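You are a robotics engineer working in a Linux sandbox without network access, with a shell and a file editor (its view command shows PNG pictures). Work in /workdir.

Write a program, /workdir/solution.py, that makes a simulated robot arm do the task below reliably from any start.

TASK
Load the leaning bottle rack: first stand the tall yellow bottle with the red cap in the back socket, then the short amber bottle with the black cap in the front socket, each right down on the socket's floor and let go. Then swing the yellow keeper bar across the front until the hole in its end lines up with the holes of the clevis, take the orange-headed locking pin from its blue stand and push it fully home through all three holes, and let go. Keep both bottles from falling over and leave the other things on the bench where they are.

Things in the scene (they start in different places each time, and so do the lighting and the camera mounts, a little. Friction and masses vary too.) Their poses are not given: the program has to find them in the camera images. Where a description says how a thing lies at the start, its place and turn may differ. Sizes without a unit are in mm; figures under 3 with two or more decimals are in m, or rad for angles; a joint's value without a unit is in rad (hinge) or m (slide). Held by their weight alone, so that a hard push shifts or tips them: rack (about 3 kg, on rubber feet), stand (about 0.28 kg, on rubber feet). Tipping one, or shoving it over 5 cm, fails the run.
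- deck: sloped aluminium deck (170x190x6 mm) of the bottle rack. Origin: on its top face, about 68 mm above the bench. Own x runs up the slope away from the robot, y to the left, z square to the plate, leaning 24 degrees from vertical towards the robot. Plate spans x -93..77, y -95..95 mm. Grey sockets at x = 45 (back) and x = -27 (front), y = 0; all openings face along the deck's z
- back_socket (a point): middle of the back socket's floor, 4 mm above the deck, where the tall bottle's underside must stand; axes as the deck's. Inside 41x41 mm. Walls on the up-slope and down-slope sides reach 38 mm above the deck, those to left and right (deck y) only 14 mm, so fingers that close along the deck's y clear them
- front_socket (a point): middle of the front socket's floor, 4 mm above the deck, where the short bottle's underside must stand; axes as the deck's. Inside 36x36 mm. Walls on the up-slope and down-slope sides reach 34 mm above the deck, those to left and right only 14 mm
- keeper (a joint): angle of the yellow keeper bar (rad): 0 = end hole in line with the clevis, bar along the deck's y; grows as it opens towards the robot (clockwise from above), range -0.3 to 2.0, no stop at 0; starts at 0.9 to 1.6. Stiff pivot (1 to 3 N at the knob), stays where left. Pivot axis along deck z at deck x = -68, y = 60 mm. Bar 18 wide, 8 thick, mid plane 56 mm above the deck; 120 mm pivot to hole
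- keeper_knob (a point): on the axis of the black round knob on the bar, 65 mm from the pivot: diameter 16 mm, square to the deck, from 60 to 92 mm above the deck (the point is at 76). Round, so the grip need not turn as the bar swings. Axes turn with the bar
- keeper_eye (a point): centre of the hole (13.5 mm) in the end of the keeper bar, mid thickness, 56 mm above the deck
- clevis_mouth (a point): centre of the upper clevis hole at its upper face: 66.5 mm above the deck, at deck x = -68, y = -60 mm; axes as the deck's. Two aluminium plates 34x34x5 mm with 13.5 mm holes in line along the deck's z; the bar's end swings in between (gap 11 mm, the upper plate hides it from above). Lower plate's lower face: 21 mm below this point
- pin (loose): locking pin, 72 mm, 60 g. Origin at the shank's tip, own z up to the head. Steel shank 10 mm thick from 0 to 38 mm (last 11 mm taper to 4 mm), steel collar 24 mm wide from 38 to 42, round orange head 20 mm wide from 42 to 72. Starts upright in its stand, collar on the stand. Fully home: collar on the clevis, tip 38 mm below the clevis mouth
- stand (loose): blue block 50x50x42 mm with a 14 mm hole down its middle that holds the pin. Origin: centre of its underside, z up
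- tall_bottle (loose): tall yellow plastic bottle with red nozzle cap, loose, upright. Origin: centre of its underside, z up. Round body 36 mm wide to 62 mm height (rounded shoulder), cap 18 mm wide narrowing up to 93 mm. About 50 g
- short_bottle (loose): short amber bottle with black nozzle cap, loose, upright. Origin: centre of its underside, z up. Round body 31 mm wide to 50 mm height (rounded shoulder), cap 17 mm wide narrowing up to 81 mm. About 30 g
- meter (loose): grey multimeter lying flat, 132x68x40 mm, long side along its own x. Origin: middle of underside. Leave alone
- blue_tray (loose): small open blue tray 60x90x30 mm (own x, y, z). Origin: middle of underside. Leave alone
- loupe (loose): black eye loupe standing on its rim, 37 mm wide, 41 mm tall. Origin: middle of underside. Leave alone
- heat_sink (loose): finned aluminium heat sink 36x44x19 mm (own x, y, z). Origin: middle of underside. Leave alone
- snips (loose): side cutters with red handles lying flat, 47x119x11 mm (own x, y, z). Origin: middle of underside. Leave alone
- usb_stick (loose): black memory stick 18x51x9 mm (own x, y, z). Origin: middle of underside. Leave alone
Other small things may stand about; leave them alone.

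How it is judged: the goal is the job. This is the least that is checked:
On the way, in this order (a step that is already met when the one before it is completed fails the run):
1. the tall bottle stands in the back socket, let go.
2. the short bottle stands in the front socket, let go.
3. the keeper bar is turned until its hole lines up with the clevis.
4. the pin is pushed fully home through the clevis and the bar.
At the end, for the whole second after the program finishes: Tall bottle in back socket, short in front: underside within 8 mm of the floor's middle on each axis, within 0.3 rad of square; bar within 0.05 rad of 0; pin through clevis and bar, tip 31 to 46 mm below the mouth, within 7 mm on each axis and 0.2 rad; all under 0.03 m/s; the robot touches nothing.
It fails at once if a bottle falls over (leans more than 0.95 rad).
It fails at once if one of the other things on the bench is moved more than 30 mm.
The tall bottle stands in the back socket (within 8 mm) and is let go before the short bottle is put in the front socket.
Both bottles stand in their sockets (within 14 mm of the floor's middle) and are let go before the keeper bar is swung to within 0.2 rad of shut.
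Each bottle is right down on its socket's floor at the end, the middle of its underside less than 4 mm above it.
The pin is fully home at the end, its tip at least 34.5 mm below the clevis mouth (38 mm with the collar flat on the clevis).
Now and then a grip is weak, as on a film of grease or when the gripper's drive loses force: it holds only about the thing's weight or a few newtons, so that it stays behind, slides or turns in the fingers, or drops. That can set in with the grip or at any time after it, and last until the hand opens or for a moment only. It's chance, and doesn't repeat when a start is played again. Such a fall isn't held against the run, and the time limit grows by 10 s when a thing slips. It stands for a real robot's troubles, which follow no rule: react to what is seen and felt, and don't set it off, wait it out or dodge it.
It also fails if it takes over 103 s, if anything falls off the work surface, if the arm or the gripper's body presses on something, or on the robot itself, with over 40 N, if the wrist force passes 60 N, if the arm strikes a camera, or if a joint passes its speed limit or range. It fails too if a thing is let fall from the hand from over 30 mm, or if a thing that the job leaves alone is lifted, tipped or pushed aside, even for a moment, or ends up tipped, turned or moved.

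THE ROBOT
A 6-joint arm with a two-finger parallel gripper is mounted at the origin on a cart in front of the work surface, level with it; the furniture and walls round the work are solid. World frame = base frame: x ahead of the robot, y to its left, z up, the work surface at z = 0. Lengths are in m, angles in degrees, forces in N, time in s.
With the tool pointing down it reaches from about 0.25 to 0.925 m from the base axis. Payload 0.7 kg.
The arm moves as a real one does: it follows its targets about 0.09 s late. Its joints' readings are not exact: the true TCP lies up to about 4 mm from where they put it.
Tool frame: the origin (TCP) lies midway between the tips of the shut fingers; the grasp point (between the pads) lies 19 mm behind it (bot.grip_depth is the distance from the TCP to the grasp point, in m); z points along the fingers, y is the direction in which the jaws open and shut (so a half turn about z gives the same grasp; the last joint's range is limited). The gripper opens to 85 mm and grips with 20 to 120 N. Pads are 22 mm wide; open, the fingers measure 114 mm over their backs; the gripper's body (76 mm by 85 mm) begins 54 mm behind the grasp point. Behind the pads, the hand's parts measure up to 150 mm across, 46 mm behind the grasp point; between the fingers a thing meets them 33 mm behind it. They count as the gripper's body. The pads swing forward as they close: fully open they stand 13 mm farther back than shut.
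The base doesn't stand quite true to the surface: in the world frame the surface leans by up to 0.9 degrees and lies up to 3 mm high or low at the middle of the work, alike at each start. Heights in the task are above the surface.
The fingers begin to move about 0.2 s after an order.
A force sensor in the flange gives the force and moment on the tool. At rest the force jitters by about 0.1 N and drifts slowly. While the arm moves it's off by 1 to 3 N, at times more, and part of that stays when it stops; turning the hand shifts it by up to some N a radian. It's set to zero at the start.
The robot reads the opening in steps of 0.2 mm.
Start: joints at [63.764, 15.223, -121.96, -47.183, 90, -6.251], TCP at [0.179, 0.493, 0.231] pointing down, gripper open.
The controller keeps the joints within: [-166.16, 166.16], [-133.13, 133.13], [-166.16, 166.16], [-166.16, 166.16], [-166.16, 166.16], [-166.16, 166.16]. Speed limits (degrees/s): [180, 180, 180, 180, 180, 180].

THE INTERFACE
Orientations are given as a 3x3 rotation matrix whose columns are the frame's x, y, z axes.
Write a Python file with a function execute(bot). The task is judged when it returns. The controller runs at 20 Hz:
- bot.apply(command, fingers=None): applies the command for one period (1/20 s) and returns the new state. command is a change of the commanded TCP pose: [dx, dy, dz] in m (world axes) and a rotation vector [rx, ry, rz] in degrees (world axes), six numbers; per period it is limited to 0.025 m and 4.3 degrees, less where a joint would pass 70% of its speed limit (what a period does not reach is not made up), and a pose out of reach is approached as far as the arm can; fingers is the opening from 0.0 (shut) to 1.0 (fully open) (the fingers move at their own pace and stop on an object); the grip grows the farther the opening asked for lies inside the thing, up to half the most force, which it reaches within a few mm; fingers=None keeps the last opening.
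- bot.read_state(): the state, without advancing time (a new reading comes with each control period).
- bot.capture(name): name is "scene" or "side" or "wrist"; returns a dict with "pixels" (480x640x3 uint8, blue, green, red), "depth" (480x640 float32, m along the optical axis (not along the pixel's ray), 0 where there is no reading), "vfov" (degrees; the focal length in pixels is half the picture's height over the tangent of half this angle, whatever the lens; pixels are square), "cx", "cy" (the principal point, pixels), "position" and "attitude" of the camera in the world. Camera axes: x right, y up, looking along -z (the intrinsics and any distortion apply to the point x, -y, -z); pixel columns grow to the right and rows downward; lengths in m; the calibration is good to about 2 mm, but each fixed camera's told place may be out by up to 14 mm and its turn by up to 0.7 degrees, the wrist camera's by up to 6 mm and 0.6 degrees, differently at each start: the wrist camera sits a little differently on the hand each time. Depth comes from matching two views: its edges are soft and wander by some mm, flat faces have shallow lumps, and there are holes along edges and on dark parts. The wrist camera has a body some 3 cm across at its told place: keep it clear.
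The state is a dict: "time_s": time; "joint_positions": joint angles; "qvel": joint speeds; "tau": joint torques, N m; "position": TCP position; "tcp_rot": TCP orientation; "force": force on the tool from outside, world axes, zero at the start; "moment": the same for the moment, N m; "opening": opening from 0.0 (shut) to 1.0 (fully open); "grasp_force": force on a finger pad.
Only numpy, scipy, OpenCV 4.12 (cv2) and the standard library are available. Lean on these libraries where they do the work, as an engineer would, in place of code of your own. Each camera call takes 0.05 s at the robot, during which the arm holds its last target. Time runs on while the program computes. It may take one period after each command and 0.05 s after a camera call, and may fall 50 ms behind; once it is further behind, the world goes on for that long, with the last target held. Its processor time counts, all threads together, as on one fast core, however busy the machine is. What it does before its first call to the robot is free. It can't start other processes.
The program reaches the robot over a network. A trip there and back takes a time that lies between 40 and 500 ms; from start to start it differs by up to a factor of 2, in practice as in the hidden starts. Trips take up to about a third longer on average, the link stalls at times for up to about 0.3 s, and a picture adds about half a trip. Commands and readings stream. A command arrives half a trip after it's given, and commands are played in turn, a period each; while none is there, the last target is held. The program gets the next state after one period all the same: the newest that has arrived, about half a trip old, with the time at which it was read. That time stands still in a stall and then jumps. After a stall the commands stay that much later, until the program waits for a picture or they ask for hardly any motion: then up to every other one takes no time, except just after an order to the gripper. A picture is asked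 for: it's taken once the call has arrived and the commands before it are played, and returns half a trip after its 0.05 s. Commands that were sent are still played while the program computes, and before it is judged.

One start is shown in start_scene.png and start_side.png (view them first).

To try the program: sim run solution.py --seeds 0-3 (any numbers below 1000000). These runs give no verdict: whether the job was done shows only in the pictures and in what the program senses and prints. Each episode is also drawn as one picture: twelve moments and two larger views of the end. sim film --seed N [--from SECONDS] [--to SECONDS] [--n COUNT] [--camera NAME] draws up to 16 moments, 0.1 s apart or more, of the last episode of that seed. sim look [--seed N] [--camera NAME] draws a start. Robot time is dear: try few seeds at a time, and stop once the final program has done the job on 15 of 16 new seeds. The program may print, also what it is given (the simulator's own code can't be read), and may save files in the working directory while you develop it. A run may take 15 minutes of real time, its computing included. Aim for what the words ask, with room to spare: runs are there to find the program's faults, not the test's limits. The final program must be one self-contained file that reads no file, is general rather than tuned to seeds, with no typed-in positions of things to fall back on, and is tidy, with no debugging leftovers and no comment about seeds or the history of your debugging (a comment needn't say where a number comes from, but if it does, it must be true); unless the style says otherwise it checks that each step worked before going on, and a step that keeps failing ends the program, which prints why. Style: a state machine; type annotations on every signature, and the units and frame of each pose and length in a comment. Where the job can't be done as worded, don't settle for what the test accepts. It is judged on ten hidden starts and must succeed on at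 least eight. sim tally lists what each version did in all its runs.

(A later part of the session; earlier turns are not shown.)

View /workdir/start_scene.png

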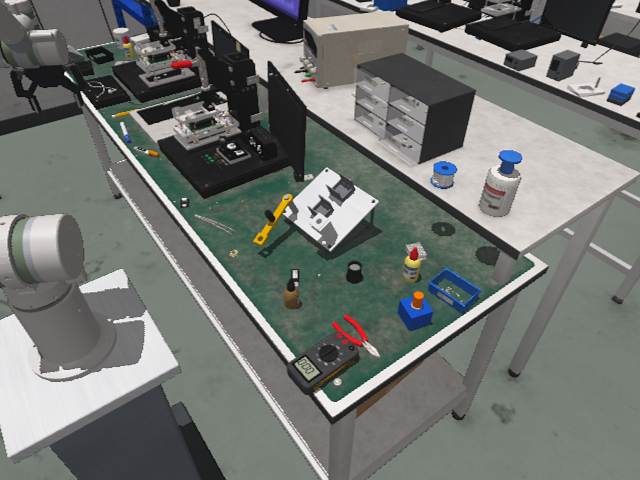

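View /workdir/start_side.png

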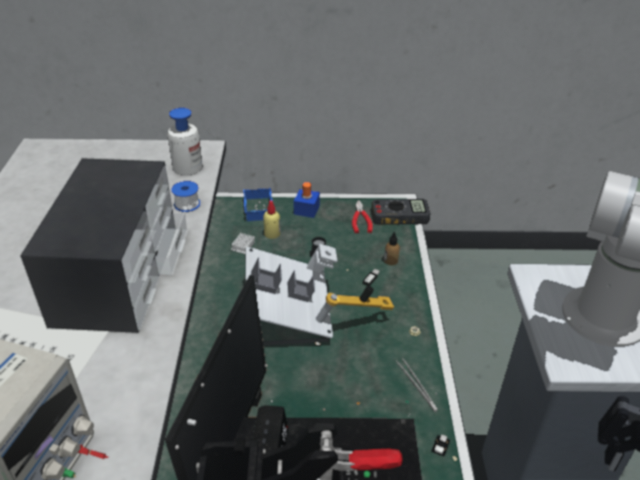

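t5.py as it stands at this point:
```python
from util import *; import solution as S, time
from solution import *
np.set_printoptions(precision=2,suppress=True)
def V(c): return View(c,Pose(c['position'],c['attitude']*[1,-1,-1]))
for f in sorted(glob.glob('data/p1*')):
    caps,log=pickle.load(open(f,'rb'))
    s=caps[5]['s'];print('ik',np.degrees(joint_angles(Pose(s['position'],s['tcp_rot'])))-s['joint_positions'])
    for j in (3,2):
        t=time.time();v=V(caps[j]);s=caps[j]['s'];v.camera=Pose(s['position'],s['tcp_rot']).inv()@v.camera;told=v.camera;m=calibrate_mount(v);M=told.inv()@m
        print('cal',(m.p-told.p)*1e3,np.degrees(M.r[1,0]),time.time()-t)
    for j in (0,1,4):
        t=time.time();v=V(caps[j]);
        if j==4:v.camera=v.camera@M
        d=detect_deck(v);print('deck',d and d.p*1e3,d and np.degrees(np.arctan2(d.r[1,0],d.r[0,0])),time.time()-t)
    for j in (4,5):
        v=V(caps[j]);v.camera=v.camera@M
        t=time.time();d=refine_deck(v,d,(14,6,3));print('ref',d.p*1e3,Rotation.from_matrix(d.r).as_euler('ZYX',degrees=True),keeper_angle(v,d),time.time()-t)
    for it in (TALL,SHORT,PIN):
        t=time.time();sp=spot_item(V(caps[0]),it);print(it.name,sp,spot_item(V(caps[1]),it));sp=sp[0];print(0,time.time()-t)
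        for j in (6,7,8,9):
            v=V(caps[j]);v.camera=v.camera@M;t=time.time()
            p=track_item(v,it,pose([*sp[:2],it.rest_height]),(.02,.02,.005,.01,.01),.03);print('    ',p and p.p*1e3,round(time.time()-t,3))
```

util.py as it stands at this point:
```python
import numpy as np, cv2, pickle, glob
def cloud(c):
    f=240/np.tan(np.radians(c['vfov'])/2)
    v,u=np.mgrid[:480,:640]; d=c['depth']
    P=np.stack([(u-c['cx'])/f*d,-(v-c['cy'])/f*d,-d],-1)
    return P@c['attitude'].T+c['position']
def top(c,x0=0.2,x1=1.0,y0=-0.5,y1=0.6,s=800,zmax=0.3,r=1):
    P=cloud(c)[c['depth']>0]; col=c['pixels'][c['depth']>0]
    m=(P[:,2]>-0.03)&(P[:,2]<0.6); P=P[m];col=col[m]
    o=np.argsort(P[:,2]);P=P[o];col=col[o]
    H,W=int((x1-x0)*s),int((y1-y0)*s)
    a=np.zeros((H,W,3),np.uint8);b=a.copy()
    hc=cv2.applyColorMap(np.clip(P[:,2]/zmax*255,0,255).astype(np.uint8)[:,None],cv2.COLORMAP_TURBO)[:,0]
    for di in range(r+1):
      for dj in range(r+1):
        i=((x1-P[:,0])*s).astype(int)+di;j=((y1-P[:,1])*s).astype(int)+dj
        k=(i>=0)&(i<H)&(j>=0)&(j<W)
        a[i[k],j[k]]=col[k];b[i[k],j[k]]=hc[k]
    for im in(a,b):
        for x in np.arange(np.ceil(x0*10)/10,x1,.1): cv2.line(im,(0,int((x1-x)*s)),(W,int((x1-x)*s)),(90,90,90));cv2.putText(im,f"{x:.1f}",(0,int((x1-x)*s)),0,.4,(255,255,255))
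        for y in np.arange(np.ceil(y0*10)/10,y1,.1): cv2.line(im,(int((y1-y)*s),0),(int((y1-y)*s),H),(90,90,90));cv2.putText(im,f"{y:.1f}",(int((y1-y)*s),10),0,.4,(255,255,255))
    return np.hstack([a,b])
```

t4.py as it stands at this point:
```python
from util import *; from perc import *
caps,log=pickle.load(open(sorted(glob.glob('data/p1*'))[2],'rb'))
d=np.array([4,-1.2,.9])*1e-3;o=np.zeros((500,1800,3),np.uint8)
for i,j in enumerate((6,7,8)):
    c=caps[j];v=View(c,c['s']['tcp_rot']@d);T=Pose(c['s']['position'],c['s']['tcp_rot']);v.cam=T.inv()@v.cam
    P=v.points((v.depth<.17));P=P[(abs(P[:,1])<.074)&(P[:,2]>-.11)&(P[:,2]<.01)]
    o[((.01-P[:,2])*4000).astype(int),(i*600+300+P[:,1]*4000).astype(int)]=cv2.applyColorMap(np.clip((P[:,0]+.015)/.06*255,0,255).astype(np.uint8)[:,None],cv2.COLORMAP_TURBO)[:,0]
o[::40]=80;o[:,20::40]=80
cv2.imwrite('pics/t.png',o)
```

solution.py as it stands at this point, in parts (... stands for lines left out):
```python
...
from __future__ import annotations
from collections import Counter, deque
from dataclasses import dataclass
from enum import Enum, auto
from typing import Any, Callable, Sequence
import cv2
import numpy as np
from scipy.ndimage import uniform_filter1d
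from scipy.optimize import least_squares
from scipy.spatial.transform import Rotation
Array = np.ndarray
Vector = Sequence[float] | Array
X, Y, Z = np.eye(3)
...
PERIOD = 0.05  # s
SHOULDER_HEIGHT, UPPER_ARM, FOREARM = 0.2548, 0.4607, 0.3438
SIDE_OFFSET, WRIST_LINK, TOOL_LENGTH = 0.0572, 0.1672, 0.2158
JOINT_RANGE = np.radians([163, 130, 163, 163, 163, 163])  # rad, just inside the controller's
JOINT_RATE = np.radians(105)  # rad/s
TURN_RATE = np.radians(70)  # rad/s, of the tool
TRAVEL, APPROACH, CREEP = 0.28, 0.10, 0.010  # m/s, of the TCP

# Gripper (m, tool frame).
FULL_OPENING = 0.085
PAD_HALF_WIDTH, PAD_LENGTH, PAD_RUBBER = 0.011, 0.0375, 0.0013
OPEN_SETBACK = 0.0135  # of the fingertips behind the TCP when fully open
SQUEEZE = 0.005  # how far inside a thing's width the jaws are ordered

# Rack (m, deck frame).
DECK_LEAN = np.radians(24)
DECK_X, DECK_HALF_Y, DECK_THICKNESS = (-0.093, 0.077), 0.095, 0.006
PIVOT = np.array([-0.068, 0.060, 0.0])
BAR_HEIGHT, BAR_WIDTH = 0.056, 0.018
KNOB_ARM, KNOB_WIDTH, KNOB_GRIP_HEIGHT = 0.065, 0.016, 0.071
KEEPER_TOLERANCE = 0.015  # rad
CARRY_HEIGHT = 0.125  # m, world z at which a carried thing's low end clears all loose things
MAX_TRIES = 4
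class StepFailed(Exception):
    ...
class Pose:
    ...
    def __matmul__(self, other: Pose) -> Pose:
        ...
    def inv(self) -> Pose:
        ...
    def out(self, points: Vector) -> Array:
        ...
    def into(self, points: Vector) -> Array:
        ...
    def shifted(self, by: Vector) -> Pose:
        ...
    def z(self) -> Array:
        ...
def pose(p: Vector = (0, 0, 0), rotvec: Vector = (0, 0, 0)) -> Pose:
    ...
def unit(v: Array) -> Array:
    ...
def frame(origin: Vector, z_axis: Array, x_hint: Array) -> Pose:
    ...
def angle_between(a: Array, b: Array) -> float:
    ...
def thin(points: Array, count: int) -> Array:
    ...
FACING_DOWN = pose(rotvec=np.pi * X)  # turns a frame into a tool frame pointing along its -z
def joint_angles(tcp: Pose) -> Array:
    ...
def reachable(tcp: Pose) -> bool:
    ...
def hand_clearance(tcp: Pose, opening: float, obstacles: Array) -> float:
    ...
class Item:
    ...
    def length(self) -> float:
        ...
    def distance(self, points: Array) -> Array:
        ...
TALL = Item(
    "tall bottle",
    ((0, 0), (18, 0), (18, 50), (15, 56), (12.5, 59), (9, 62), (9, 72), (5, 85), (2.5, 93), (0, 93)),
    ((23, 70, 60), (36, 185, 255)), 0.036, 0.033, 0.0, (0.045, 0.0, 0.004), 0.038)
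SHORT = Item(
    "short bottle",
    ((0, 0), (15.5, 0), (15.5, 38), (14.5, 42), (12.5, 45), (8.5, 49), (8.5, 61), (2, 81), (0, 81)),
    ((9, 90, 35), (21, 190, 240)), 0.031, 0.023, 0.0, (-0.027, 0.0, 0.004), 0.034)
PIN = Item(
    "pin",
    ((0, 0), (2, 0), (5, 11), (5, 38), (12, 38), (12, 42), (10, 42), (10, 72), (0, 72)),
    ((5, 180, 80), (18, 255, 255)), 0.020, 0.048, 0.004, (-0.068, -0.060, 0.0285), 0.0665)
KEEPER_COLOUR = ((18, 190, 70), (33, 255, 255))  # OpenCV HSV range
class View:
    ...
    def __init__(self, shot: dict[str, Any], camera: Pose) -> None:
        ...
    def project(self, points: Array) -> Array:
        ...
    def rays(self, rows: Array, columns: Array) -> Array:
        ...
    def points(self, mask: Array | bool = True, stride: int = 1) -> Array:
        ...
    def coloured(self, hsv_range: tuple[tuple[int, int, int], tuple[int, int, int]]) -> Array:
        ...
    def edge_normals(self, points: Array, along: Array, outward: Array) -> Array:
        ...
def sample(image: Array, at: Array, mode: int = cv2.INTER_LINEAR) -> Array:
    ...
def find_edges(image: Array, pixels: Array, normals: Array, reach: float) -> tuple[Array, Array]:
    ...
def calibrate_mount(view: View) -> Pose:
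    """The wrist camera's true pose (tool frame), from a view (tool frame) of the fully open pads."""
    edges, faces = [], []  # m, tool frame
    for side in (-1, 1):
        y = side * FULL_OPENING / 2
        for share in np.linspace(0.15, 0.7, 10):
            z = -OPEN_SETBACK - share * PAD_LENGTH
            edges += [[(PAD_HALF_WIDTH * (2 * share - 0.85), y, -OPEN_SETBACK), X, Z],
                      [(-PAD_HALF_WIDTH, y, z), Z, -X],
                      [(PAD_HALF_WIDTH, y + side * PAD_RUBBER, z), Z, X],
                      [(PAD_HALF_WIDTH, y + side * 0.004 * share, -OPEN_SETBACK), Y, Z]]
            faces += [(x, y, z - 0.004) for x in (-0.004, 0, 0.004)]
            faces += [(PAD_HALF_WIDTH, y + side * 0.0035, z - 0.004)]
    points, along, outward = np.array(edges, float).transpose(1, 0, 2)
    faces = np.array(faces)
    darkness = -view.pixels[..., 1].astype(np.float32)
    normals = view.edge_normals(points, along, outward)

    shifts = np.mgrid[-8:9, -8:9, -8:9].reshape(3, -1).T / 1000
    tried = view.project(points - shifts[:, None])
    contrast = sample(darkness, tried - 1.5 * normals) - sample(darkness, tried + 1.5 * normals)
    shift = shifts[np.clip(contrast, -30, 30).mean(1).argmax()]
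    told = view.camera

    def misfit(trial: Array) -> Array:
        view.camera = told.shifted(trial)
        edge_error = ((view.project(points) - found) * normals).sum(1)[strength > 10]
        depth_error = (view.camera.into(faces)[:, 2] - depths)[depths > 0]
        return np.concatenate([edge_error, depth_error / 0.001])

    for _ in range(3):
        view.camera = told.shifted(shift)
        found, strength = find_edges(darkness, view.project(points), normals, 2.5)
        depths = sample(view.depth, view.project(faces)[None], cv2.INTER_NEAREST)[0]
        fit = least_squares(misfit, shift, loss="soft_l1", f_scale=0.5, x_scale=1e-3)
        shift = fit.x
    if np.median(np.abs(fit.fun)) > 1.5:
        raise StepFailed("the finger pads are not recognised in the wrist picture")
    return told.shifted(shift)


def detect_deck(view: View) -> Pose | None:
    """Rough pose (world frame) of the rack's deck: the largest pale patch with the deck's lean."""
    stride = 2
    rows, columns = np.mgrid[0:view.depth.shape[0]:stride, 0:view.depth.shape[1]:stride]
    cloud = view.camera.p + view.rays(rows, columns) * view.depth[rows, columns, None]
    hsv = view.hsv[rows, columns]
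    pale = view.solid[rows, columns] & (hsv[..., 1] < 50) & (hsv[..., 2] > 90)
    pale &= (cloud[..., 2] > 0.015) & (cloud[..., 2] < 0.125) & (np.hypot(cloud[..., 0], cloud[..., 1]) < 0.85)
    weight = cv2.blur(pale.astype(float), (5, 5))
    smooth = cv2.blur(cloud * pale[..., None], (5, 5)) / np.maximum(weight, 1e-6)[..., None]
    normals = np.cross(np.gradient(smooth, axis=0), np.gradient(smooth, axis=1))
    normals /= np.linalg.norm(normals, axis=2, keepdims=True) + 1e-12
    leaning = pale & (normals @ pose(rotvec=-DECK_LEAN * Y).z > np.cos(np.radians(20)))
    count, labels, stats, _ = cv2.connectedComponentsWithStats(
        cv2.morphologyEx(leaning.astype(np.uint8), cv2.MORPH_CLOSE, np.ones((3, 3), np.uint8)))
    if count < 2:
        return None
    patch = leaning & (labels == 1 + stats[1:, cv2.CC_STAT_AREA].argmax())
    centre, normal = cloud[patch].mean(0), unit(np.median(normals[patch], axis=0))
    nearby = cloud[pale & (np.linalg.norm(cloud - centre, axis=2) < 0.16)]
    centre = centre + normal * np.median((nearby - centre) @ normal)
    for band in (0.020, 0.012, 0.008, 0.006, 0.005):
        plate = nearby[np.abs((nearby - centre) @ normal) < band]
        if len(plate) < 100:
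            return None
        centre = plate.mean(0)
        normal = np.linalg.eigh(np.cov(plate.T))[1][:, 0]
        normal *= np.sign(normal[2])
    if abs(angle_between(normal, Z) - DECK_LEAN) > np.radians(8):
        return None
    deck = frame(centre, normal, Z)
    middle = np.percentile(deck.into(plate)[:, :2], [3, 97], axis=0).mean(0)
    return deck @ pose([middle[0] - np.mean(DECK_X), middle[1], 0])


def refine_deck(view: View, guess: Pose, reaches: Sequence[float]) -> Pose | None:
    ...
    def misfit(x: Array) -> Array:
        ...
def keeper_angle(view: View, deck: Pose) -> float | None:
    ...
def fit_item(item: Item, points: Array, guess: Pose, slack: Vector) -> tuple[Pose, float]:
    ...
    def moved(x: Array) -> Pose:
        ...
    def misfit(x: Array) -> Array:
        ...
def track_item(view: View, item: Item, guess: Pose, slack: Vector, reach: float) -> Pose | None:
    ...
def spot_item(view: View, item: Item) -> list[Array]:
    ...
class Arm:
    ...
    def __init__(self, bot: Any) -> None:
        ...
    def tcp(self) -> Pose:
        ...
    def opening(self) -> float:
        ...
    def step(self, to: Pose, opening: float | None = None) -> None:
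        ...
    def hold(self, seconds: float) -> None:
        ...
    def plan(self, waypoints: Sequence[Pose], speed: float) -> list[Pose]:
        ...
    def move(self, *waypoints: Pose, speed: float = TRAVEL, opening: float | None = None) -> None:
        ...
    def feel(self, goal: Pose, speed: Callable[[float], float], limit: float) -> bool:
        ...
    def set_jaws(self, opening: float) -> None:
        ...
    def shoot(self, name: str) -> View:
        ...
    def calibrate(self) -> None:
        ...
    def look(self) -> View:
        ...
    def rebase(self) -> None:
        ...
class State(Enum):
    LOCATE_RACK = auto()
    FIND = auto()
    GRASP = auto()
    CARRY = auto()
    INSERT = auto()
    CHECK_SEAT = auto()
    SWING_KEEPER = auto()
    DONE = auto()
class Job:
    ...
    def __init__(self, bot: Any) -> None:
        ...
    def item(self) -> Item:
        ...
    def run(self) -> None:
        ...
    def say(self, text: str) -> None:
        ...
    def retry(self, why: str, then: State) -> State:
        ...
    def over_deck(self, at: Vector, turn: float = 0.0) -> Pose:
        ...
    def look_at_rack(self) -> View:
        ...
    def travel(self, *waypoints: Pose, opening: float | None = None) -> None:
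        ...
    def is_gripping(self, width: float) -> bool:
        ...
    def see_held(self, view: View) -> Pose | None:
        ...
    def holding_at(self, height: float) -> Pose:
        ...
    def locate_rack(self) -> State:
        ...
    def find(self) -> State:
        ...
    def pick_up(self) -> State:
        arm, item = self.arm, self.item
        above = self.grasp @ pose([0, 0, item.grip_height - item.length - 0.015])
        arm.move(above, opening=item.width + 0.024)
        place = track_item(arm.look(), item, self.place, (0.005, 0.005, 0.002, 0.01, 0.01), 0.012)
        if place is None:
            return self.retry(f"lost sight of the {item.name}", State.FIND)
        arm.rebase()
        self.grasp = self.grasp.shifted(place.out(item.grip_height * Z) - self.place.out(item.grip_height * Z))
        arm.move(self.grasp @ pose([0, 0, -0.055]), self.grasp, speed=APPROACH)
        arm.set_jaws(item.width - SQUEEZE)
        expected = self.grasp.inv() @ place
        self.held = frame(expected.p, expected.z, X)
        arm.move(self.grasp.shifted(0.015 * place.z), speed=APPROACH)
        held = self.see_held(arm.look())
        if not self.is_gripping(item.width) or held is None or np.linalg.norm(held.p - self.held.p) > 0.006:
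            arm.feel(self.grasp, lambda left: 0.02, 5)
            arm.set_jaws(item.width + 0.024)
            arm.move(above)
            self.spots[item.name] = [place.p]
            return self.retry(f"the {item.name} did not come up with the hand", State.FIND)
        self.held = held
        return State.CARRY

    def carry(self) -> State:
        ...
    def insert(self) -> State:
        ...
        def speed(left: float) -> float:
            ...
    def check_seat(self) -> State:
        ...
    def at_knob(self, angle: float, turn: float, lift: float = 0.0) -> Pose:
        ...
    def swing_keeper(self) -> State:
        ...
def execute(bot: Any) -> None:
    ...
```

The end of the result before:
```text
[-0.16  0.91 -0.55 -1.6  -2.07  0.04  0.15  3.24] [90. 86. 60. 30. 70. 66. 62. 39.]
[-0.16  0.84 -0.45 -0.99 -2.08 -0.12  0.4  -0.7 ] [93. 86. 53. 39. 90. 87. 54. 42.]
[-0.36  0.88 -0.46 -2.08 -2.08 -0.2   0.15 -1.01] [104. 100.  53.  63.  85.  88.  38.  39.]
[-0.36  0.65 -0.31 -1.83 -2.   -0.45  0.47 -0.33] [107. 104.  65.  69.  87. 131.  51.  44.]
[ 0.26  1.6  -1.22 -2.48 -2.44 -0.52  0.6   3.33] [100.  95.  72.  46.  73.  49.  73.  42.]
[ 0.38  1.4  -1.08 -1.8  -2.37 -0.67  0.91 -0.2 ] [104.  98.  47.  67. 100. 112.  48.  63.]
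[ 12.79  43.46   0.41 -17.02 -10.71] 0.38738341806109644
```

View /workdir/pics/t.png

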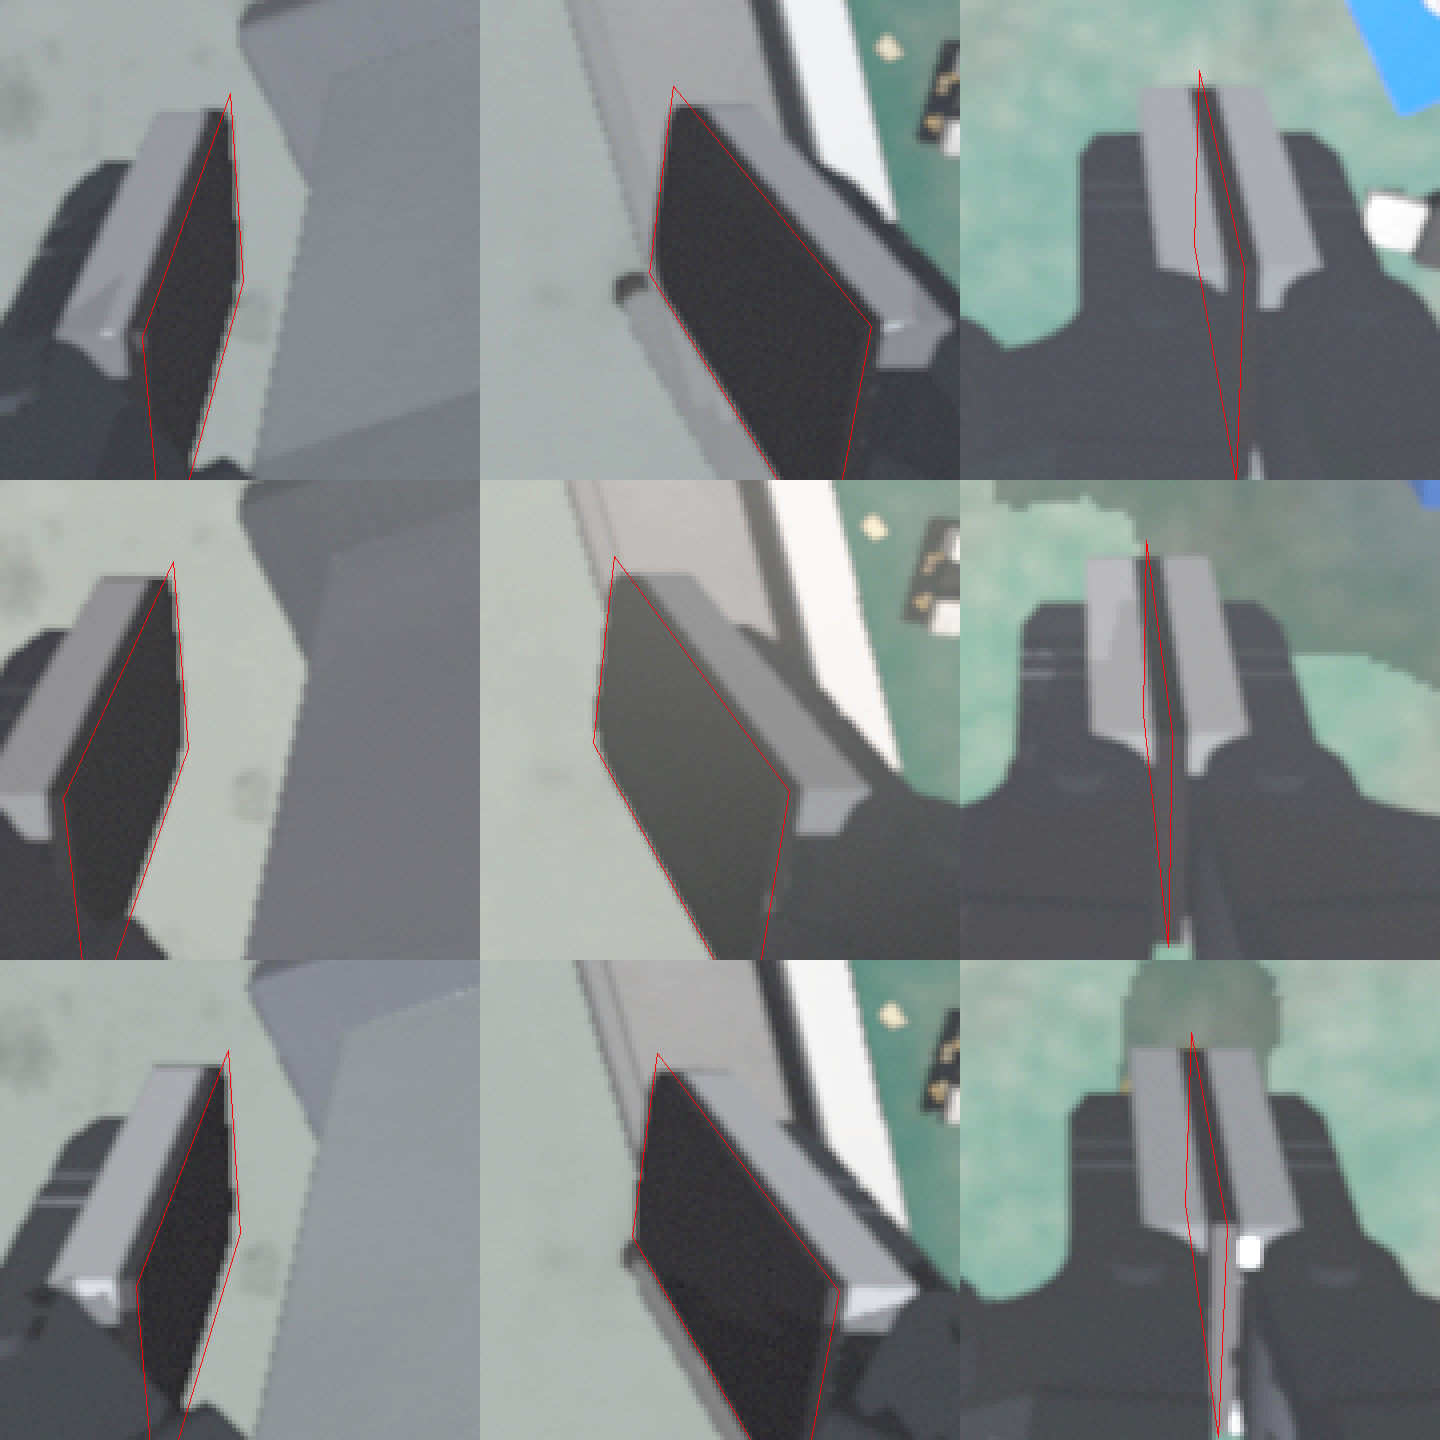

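```bash
cd /workdir; python3 - <<'E'
s=open('solution.py').read()
s=s.replace("[(PAD_HALF_WIDTH, y + side * 0.004 * share, -OPEN_SETBACK), Y, Z]]","[(PAD_HALF_WIDTH - PAD_CORNER, y + side * 0.004 * share, -OPEN_SETBACK), Y, Z]]")
s=s.replace("OPEN_SETBACK = 0.0135","PAD_CORNER = 0.0018  # what the rounding takes off a pad's corner, as the wrist camera sees it\nOPEN_SETBACK = 0.0135")
s=s.replace("np.linspace(0.15, 0.7, 10)","np.linspace(0.2, 0.7, 10)").replace("(2 * share - 0.85)","(2 * share - 0.9)")
s=s.replace("""    if abs(angle_between(normal, Z) - DECK_LEAN) > np.radians(8):
        return None
    deck = frame(centre, normal, Z)
""","""    if abs(angle_between(normal, Z) - DECK_LEAN) > np.radians(12):
        return None
    deck = pose(centre, np.arctan2(-normal[1], -normal[0]) * Z) @ pose(rotvec=-DECK_LEAN * Y)
""")
open('solution.py','w').write(s)
E
cat > wrap.txt <<'E'


_execute = execute
class _Rec:
    def __init__(s,b): s.b=b; s.log=[]; s.caps=[]; s.grip_depth=b.grip_depth
    def read_state(s): return s.b.read_state()
    def apply(s,c,f=None):
        st=s.b.apply(c,f); s.log.append((st,np.array(c),f,_job[0].state.name if _job else '')); return st
    def capture(s,n):
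        c=s.b.capture(n); j=_job[0]; s.caps.append(dict(c,name=n,s=s.b.read_state(),state=j.state.name,item=j.item.name,mount=(j.arm.mount.p,j.arm.mount.r),deck=(j.deck.p,j.deck.r),held=(j.held.p,j.held.r),place=(j.place.p,j.place.r))); return c
_job=[]
_init=Job.__init__
def _i(s,b): _init(s,b); _job.append(s)
Job.__init__=_i
def execute(bot):
    import pickle,time,traceback
    r=_Rec(bot); _job.clear()
    try: _execute(r)
    except Exception: print(traceback.format_exc())
    q=np.array([l[0]['joint_positions'] for l in r.log]); n=f"data/r_{int(time.time()*10)%10000000}.pkl"
    print('q3 min',q[:,2].min().round(1),'q4 min',q[:,3].min().round(1),'deck',_job[0].deck.p.round(3),n)
    pickle.dump((r.caps,r.log),open(n,"wb"))
E
cat > dev.sh <<'E'
cat solution.py wrap.txt > dev.py; sim run dev.py --seeds $1
E
OMP_NUM_THREADS=1 python3 t5.py | grep -v "^0" | cut -c1-90; bash dev.sh 1
```

```text
ik [-0.01  0.01  0.   -0.    0.   -0.01]
cal [ 3.05 -2.68  1.49] 1.4532986408030139e-15 0.0417940616607666
cal [ 3.   -2.68  1.22] 1.7278452388172007e-14 0.023655414581298828
deck None None 0.014379501342773438
deck [632.33   5.76  49.24] -8.978959103216273 0.01221466064453125
deck [641.74   2.47  68.42] -9.646019561856614 0.014798164367675781
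ref [640.86   2.1   67.56] [-10.39 -23.2    0.26] 1.4725755429772016 0.013419151306152344
ref [640.61   2.48  68.25] [-10.34 -23.16   0.26] 1.4782912541501412 0.01113438606262207
tall bottle [array([ 0.59, -0.25,  0.05])] [array([ 0.59, -0.22,  0.02]), array([0.56, 0.0
     [ 592.27 -229.13    0.95] 0.019
     [ 592.01 -229.46    1.26] 0.021
     None 0.009
     [ 594.49 -231.88    2.  ] 0.022
short bottle [array([ 0.58, -0.34,  0.04])] [array([ 0.59, -0.32,  0.03]), array([0.51, 0.
     [ 597.35 -321.46   -1.41] 0.022
     [ 598.19 -322.47   -0.4 ] 0.019
     [ 600.44 -323.56    2.49] 0.024
     [ 601.04 -325.      2.96] 0.023
pin [array([ 0.43, -0.2 ,  0.07])] [array([ 0.43, -0.2 ,  0.04])]
     [ 430.32 -193.42    5.72] 0.015
     [ 429.88 -194.82    6.22] 0.017
     [ 430.56 -196.04    5.47] 0.022
     [ 431.22 -198.3     5.59] 0.02
ik [-0.01  0.01  0.   -0.    0.   -0.01]
cal [2.26 3.33 0.99] 3.522010988909591e-15 0.02573370933532715
cal [1.65 3.31 1.5 ] 2.8792858757821677e-14 0.01858043670654297
deck [602.75  28.48  70.92] -8.666670614209034 0.012912988662719727
deck [595.24  33.01  68.09] -8.393313914016215 0.011811494827270508
deck [601.65  35.53  70.29] -5.79288149759475 0.014464378356933594
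ref [599.35  34.66  68.59] [ -5.67 -23.47  -0.02] 1.304458426789216 0.014549493789672852
ref [598.92  35.05  68.74] [ -5.76 -23.52  -0.17] 1.2975569161820761 0.012211322784423828
tall bottle [array([ 0.58, -0.29,  0.04])] [array([ 0.58, -0.28,  0.03]), array([0.51, 0.1
     [ 586.86 -283.08    0.9 ] 0.017
     [ 586.49 -282.36    1.28] 0.022
     [ 587.36 -283.34    1.91] 0.026
     [ 588.09 -283.9     2.29] 0.021
short bottle [array([ 0.62, -0.22,  0.03])] [array([ 0.62, -0.21,  0.02]), array([0.45, 0.
     [ 622.76 -211.56   -0.3 ] 0.02
     [ 623.81 -211.76    1.  ] 0.02
     [ 625.31 -211.79    1.3 ] 0.023
     [ 625.95 -212.48    1.25] 0.022
pin [array([ 0.41, -0.22,  0.07])] [array([ 0.41, -0.22,  0.06])]
     [ 407.45 -206.36    6.61] 0.018
     [ 409.17 -209.56    6.68] 0.019
     None 0.001
     [ 410.69 -209.9     6.23] 0.02
ik [-0.01  0.01  0.   -0.    0.   -0.01]
cal [ 3.93 -1.35  0.44] -5.261517243148818e-16 0.020244121551513672
cal [ 3.87 -1.35 -0.13] 2.7647637216859766e-14 0.018526077270507812
deck [623.04  49.28  71.24] -6.364231753283204 0.012562036514282227
deck [641.05  58.17  57.16] -10.09102332030529 0.012567281723022461
deck [629.84  43.92  70.18] -7.338014634476778 0.01490163803100586
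ref [627.85  43.45  68.79] [ -6.65 -23.58  -0.31] 0.91125718104027 0.011564016342163086
ref [628.74  43.93  69.4 ] [ -6.42 -23.62  -0.44] 0.919247684238644 0.010480165481567383
tall bottle [array([ 0.47, -0.13,  0.05]), array([ 0.46, -0.14,  0.01])] [array([ 0.5 , -0
     [ 477.69 -131.96    3.25] 0.024
     [ 479.11 -132.4     2.12] 0.027
     None 0.001
     [ 480.42 -131.09    3.1 ] 0.02
short bottle [array([ 0.56, -0.29,  0.03])] [array([ 0.59, -0.28,  0.01])]
     [ 568.49 -294.16    1.04] 0.02
     [ 568.49 -295.8     1.89] 0.021
     [ 568.06 -294.36    1.51] 0.023
     [ 569.   -293.29    2.27] 0.023
pin [array([ 0.62, -0.22,  0.06]), array([0.38, 0.58, 0.02])] [array([ 0.65, -0.22,  0.05]
     [ 627.76 -225.81    4.53] 0.017
     [ 628.13 -226.13    4.84] 0.021
     [ 627.94 -223.76    4.35] 0.024
     [ 628.1  -225.16    4.31] 0.019
seed 1: ran (53.03 s, 0.39 s of it while the program computed)
  peaks (forces smoothed over 0.04 s; joint_speed as a share of its limit): {'wrist_N': 22.49, 'joint_speed': 0.42}
  printed:
     17.0 s  the tall bottle is [-1.8 -0.   0.7] mm from home
     29.8 s  the short bottle is [-2.3 -1.3  1.5] mm from home
     30.9 s  the keeper is at 1.304 rad
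     38.6 s  the keeper is at -0.014 rad
     51.5 s  the pin is [-0.1  0.1 -0.2] mm from home
     51.5 s  done
    q3 min -154.5 q4 min -137.7 deck [0.599 0.035 0.069] data/r_2243337.pkl
seed 1 drawn, picture: /workdir/pics/film_6_1.png
1 run
```

View /workdir/pics/film_6_1.png

```bash
cd /workdir; cat > show.py <<'E'
import sys
from util import *
from solution import *
f=sys.argv[1]; caps,log=pickle.load(open(f,'rb'))
IT={i.name:i for i in (TALL,SHORT,PIN)}
ims=[]
W=[c for c in caps if c['name']=='wrist']
for c in W[1:]:
    im=c['pixels'].copy(); cv2.putText(im,f"{c['s']['time_s']:.1f} {c['state']}",(5,25),0,.8,(255,255,0),2); ims.append(cv2.resize(im,None,fx=.6,fy=.6,interpolation=cv2.INTER_AREA))
while len(ims)%5: ims.append(ims[0]*0)
cv2.imwrite('pics/t.png',np.vstack([np.hstack(ims[i:i+5]) for i in range(0,len(ims),5)]))
t=np.array([l[0]['time_s'] for l in log]);o=np.full((800,1900,3),255,np.uint8);sx=1880/t[-1]
def pl(y,y0,s,col): cv2.polylines(o,[np.c_[t*sx,y0-y*s].astype(np.int32)],False,col)
F=np.array([l[0]['force'] for l in log])
for k in range(-30,31,10): cv2.line(o,(0,200-k*6),(1900,200-k*6),(220,220,220))
for k in range(0,int(t[-1]),5): cv2.line(o,(int(k*sx),0),(int(k*sx),800),(220,220,220));cv2.putText(o,str(k),(int(k*sx),790),0,.5,(0,0,0))
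for i,col in enumerate(((0,0,255),(0,160,0),(255,0,0))): pl(F[:,i],200,6,col)
pl(np.array([l[0]['grasp_force'] for l in log]),600,2.5,(0,0,255));pl(np.array([l[0]['opening']*85 for l in log]),600,2,(0,0,0));pl(np.array([l[0]['position'][2] for l in log]),780,700,(255,0,0))
cv2.imwrite('pics/d.png',o)
E
python3 show.py data/r_2243337.pkl
```

View /workdir/pics/t.png

View /workdir/pics/d.png

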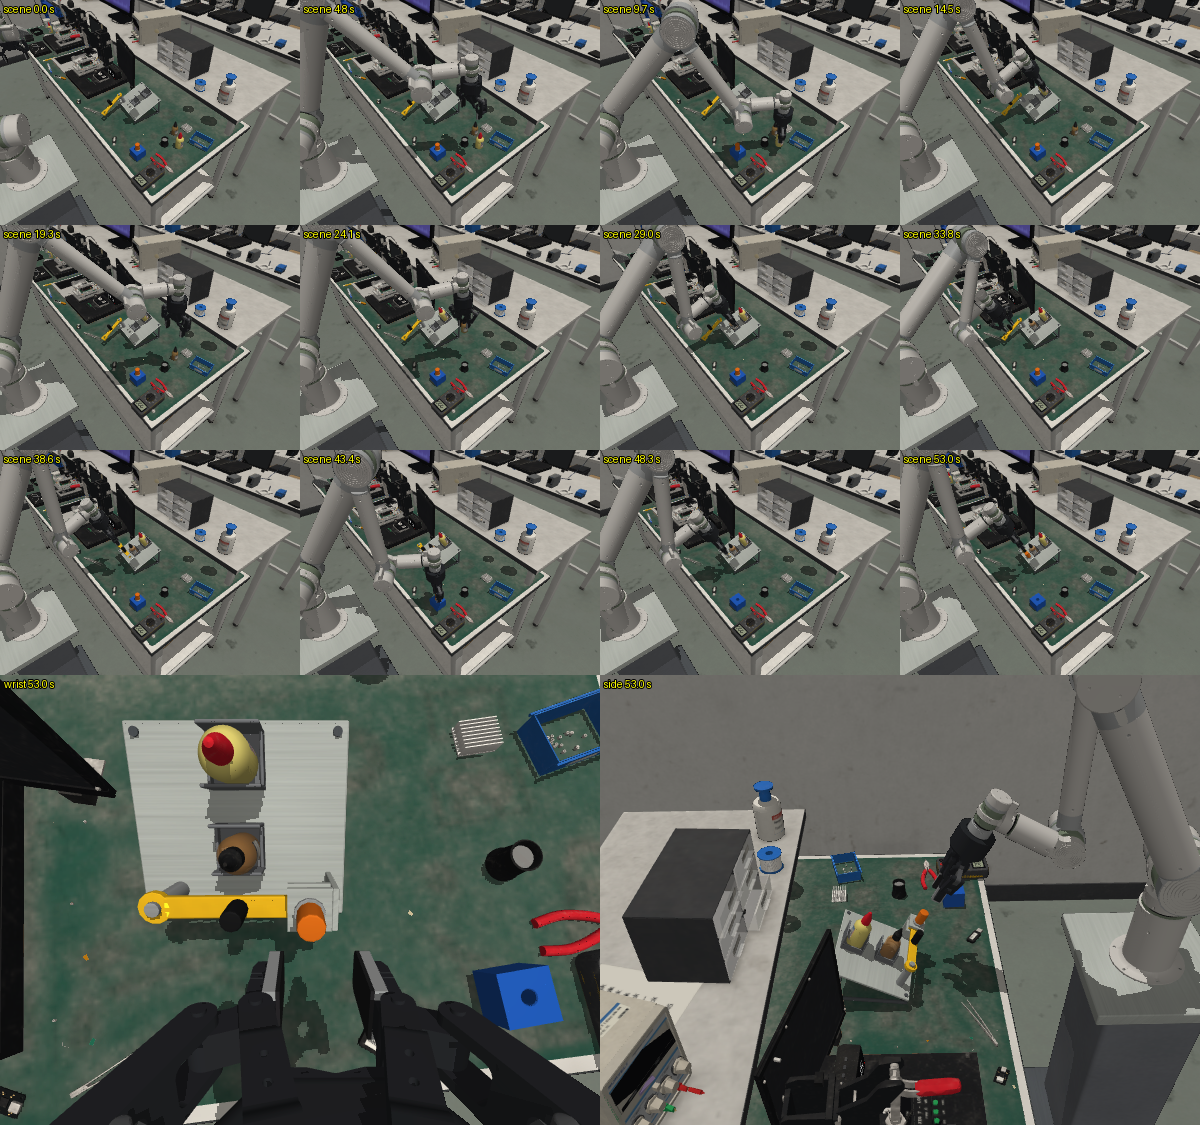

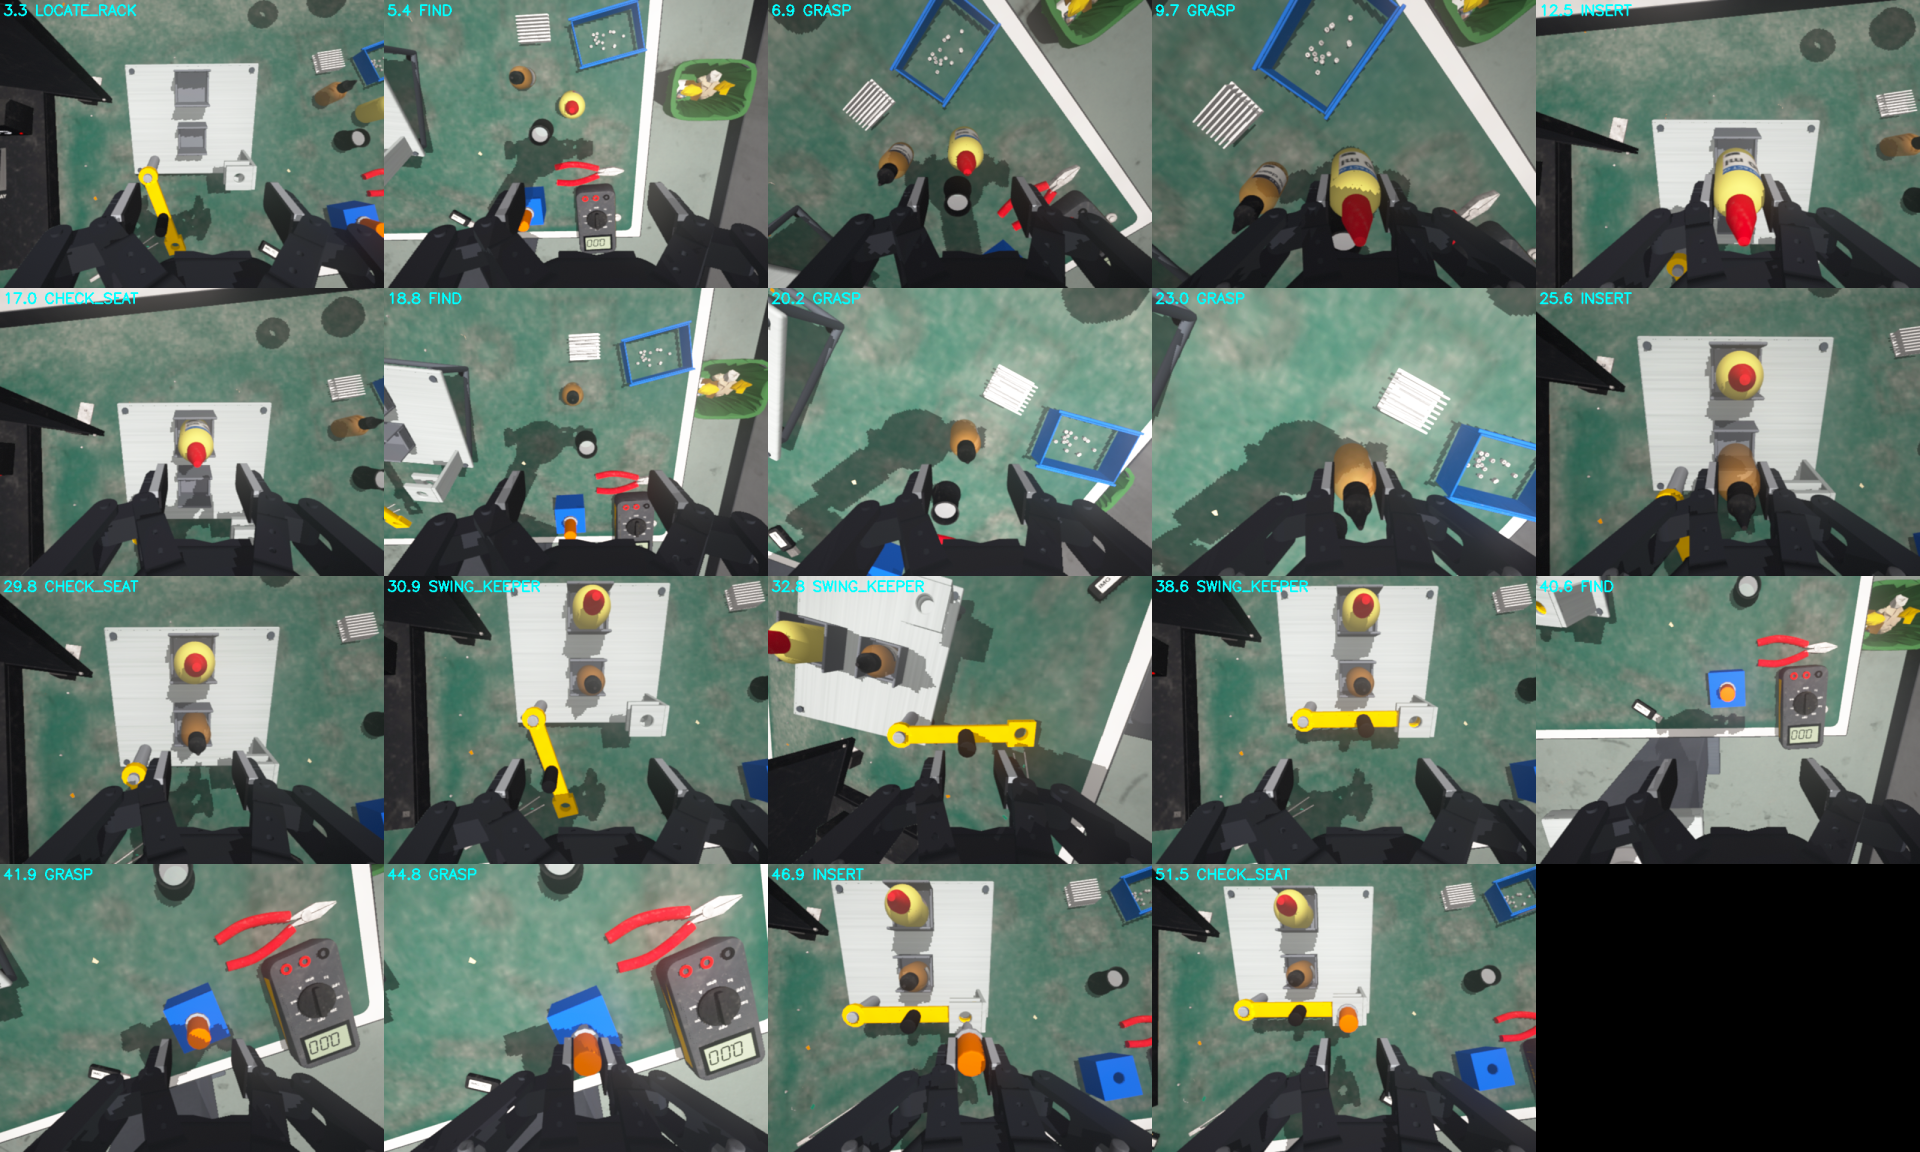

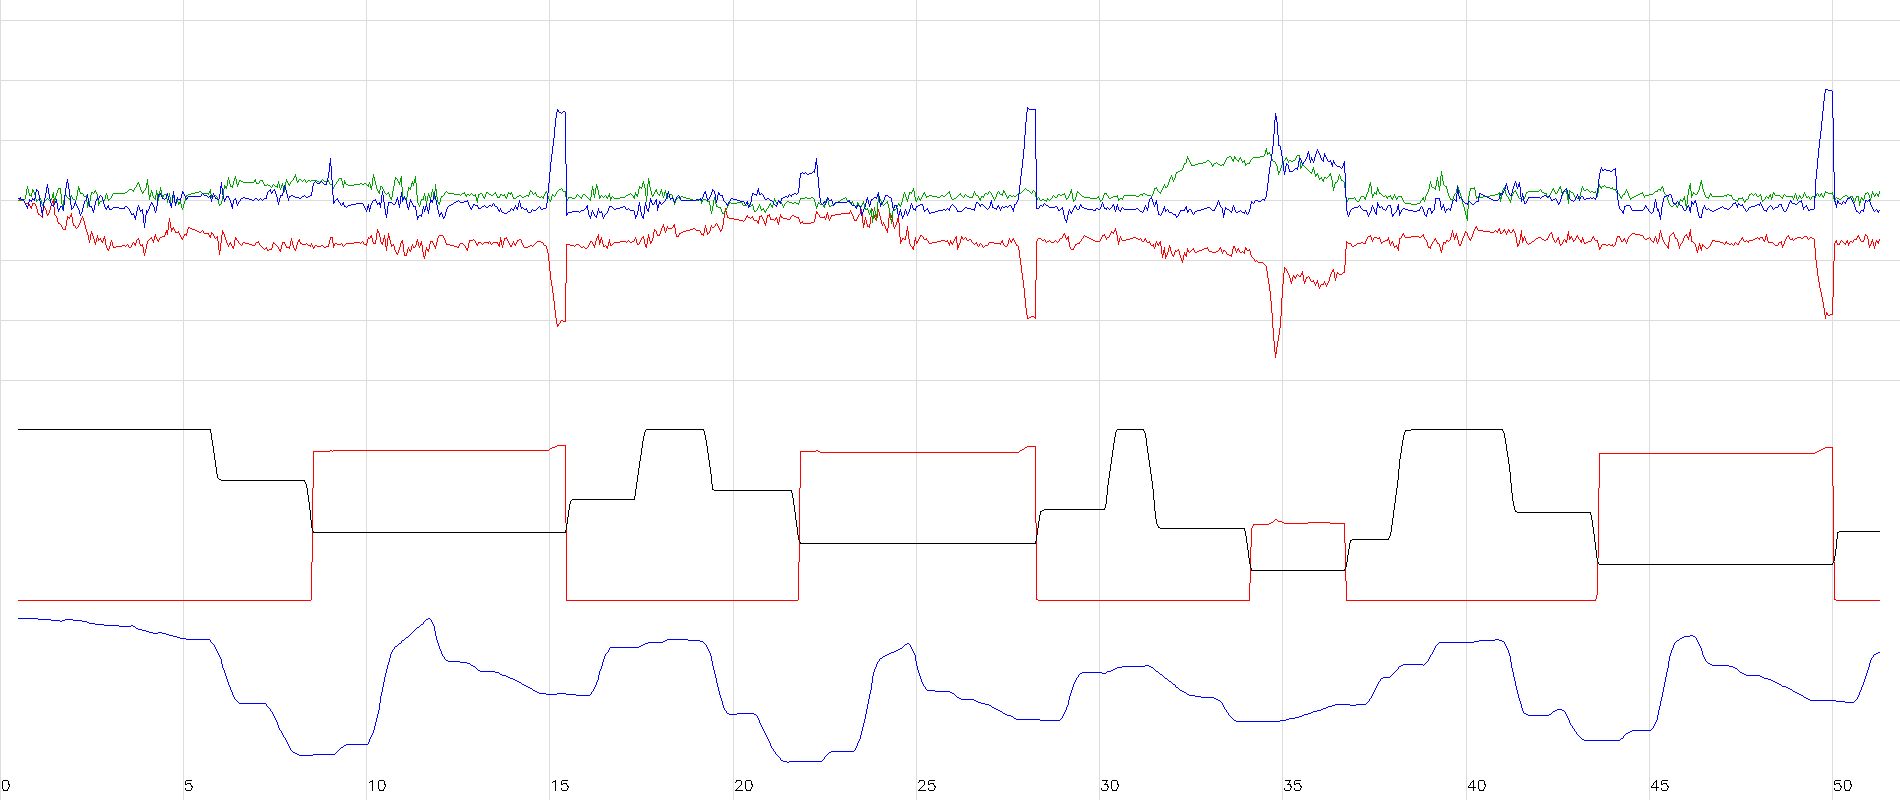

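```bash
cd /workdir; sed -i 's/arm.move(self.grasp @ pose(\[0, 0, -0.055\]), self.grasp, speed=APPROACH)/arm.move(self.grasp @ pose([0, 0, item.grip_height - item.length - 0.005]), self.grasp, speed=APPROACH)/' solution.py; time bash dev.sh 2-7
```

```text
seed 2: stopped at 103.01 s: out of time (103.01 s, 0.17 s of it while the program computed)
  peaks (forces smoothed over 0.04 s; joint_speed as a share of its limit): {'wrist_N': 24.33, 'joint_speed': 0.39}
  printed:
     16.4 s  the tall bottle is [-2.  -2.3  0.7] mm from home
     30.1 s  the short bottle is [-1.4 -1.5  1. ] mm from home
     31.3 s  the keeper is at 0.911 rad
     38.4 s  the keeper is at -0.023 rad
     43.5 s  the keeper is at -0.026 rad
     48.8 s  the keeper is at -0.026 rad
     54.0 s  the keeper is at -0.027 rad
     59.2 s  the keeper is at -0.032 rad
     64.4 s  the keeper is at -0.031 rad
     69.6 s  the keeper is at -0.041 rad
     74.9 s  the keeper is at -0.042 rad
     80.2 s  the keeper is at -0.034 rad
     85.4 s  the keeper is at -0.035 rad
     90.6 s  the keeper is at -0.037 rad
     95.9 s  the keeper is at -0.021 rad
    101.1 s  the keeper is at -0.024 rad
seed 3: ran (68.98 s, 0.32 s of it while the program computed)
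  peaks (forces smoothed over 0.04 s; joint_speed as a share of its limit): {'wrist_N': 25.84, 'joint_speed': 0.4}
  printed:
     16.9 s  the tall bottle is [-1.8  1.8  1.1] mm from home
     30.2 s  the short bottle is [-1.9  1.   1.4] mm from home
     31.3 s  the keeper is at 0.979 rad
     38.3 s  the keeper is at -0.016 rad
     43.5 s  the keeper is at -0.019 rad
     48.5 s  the keeper is at -0.016 rad
     53.6 s  the keeper is at -0.014 rad
     67.5 s  the pin is [ 0.8  1.7 -0.2] mm from home
     67.5 s  done
    q3 min -148.7 q4 min -129.3 deck [0.642 0.015 0.069] data/r_2244694.pkl
seed 4: ran (52.7 s, 0.34 s of it while the program computed)
  peaks (forces smoothed over 0.04 s; joint_speed as a share of its limit): {'wrist_N': 24.3, 'joint_speed': 0.41}
  printed:
     16.9 s  the tall bottle is [-1.5 -0.4  0.6] mm from home
     29.6 s  the short bottle is [-1.6  0.2  0.8] mm from home
     30.6 s  the keeper is at 1.543 rad
     38.8 s  the keeper is at 0.010 rad
     51.2 s  the pin is [ 2.8  0.5 -0.5] mm from home
     51.2 s  done
    q3 min -150.6 q4 min -133.5 deck [0.635 0.045 0.069] data/r_2244501.pkl
seed 5: ran (62.82 s, 0.36 s of it while the program computed)
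  peaks (forces smoothed over 0.04 s; joint_speed as a share of its limit): {'wrist_N': 21.03, 'joint_speed': 0.41}
  printed:
     16.7 s  the tall bottle is [-2.  -0.2  0.5] mm from home
     30.4 s  the short bottle is [-2.1  0.3  1. ] mm from home
     31.5 s  the keeper is at 0.933 rad
     38.5 s  the keeper is at 0.016 rad
     43.6 s  the keeper is at -0.002 rad
     56.0 s  the pin stuck 23 mm short of home
     61.3 s  the pin is [-0.1  3.  -0.6] mm from home
     61.3 s  done
    q3 min -149.2 q4 min -129.8 deck [0.625 0.046 0.069] data/r_2244686.pkl
seed 6: ran (44.75 s, 0.23 s of it while the program computed)
  peaks (forces smoothed over 0.04 s; joint_speed as a share of its limit): {'wrist_N': 20.78, 'joint_speed': 0.41}
  printed:
     15.9 s  the tall bottle is [-2.6 -0.3  1. ] mm from home
     28.6 s  the short bottle is [-2.2  0.1  1.4] mm from home
     29.7 s  the keeper is at 1.608 rad
     38.0 s  the keeper is at -0.010 rad
     40.2 s  the pin is not where it seemed to be
     41.2 s  the pin is not where it seemed to be
     42.3 s  the pin is not where it seemed to be
     43.3 s  stopped in FIND: the pin is not where it seemed to be (4 failures in this step)
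    q3 min -148.8 q4 min -130.0 deck [ 0.646 -0.018  0.068] data/r_2245059.pkl
seed 7: ran (65.34 s, 0.27 s of it while the program computed)
  peaks (forces smoothed over 0.04 s; joint_speed as a share of its limit): {'wrist_N': 22.13, 'joint_speed': 0.42}
  printed:
     17.6 s  the tall bottle is [-2.6  0.8  0.8] mm from home
     30.7 s  the short bottle is [-2.1 -0.   1.3] mm from home
     31.8 s  the keeper is at 1.364 rad
     39.7 s  the keeper is at -0.026 rad
     45.0 s  the keeper is at -0.028 rad
     50.2 s  the keeper is at -0.015 rad
     63.9 s  the pin is [1.1 1.2 0.1] mm from home
     63.9 s  done
    q3 min -145.6 q4 min -124.9 deck [0.657 0.038 0.067] data/r_2245464.pkl
seed 2 drawn, picture: /workdir/pics/film_12_2.png
seed 3 drawn, picture: /workdir/pics/film_12_3.png
seed 4 drawn, picture: /workdir/pics/film_12_4.png
seed 5 drawn, picture: /workdir/pics/film_12_5.png
seed 6 drawn, picture: /workdir/pics/film_12_6.png
seed 7 drawn, picture: /workdir/pics/film_12_7.png
6 run

real	3m0.664s
user	0m0.030s
sys	0m0.008s
```

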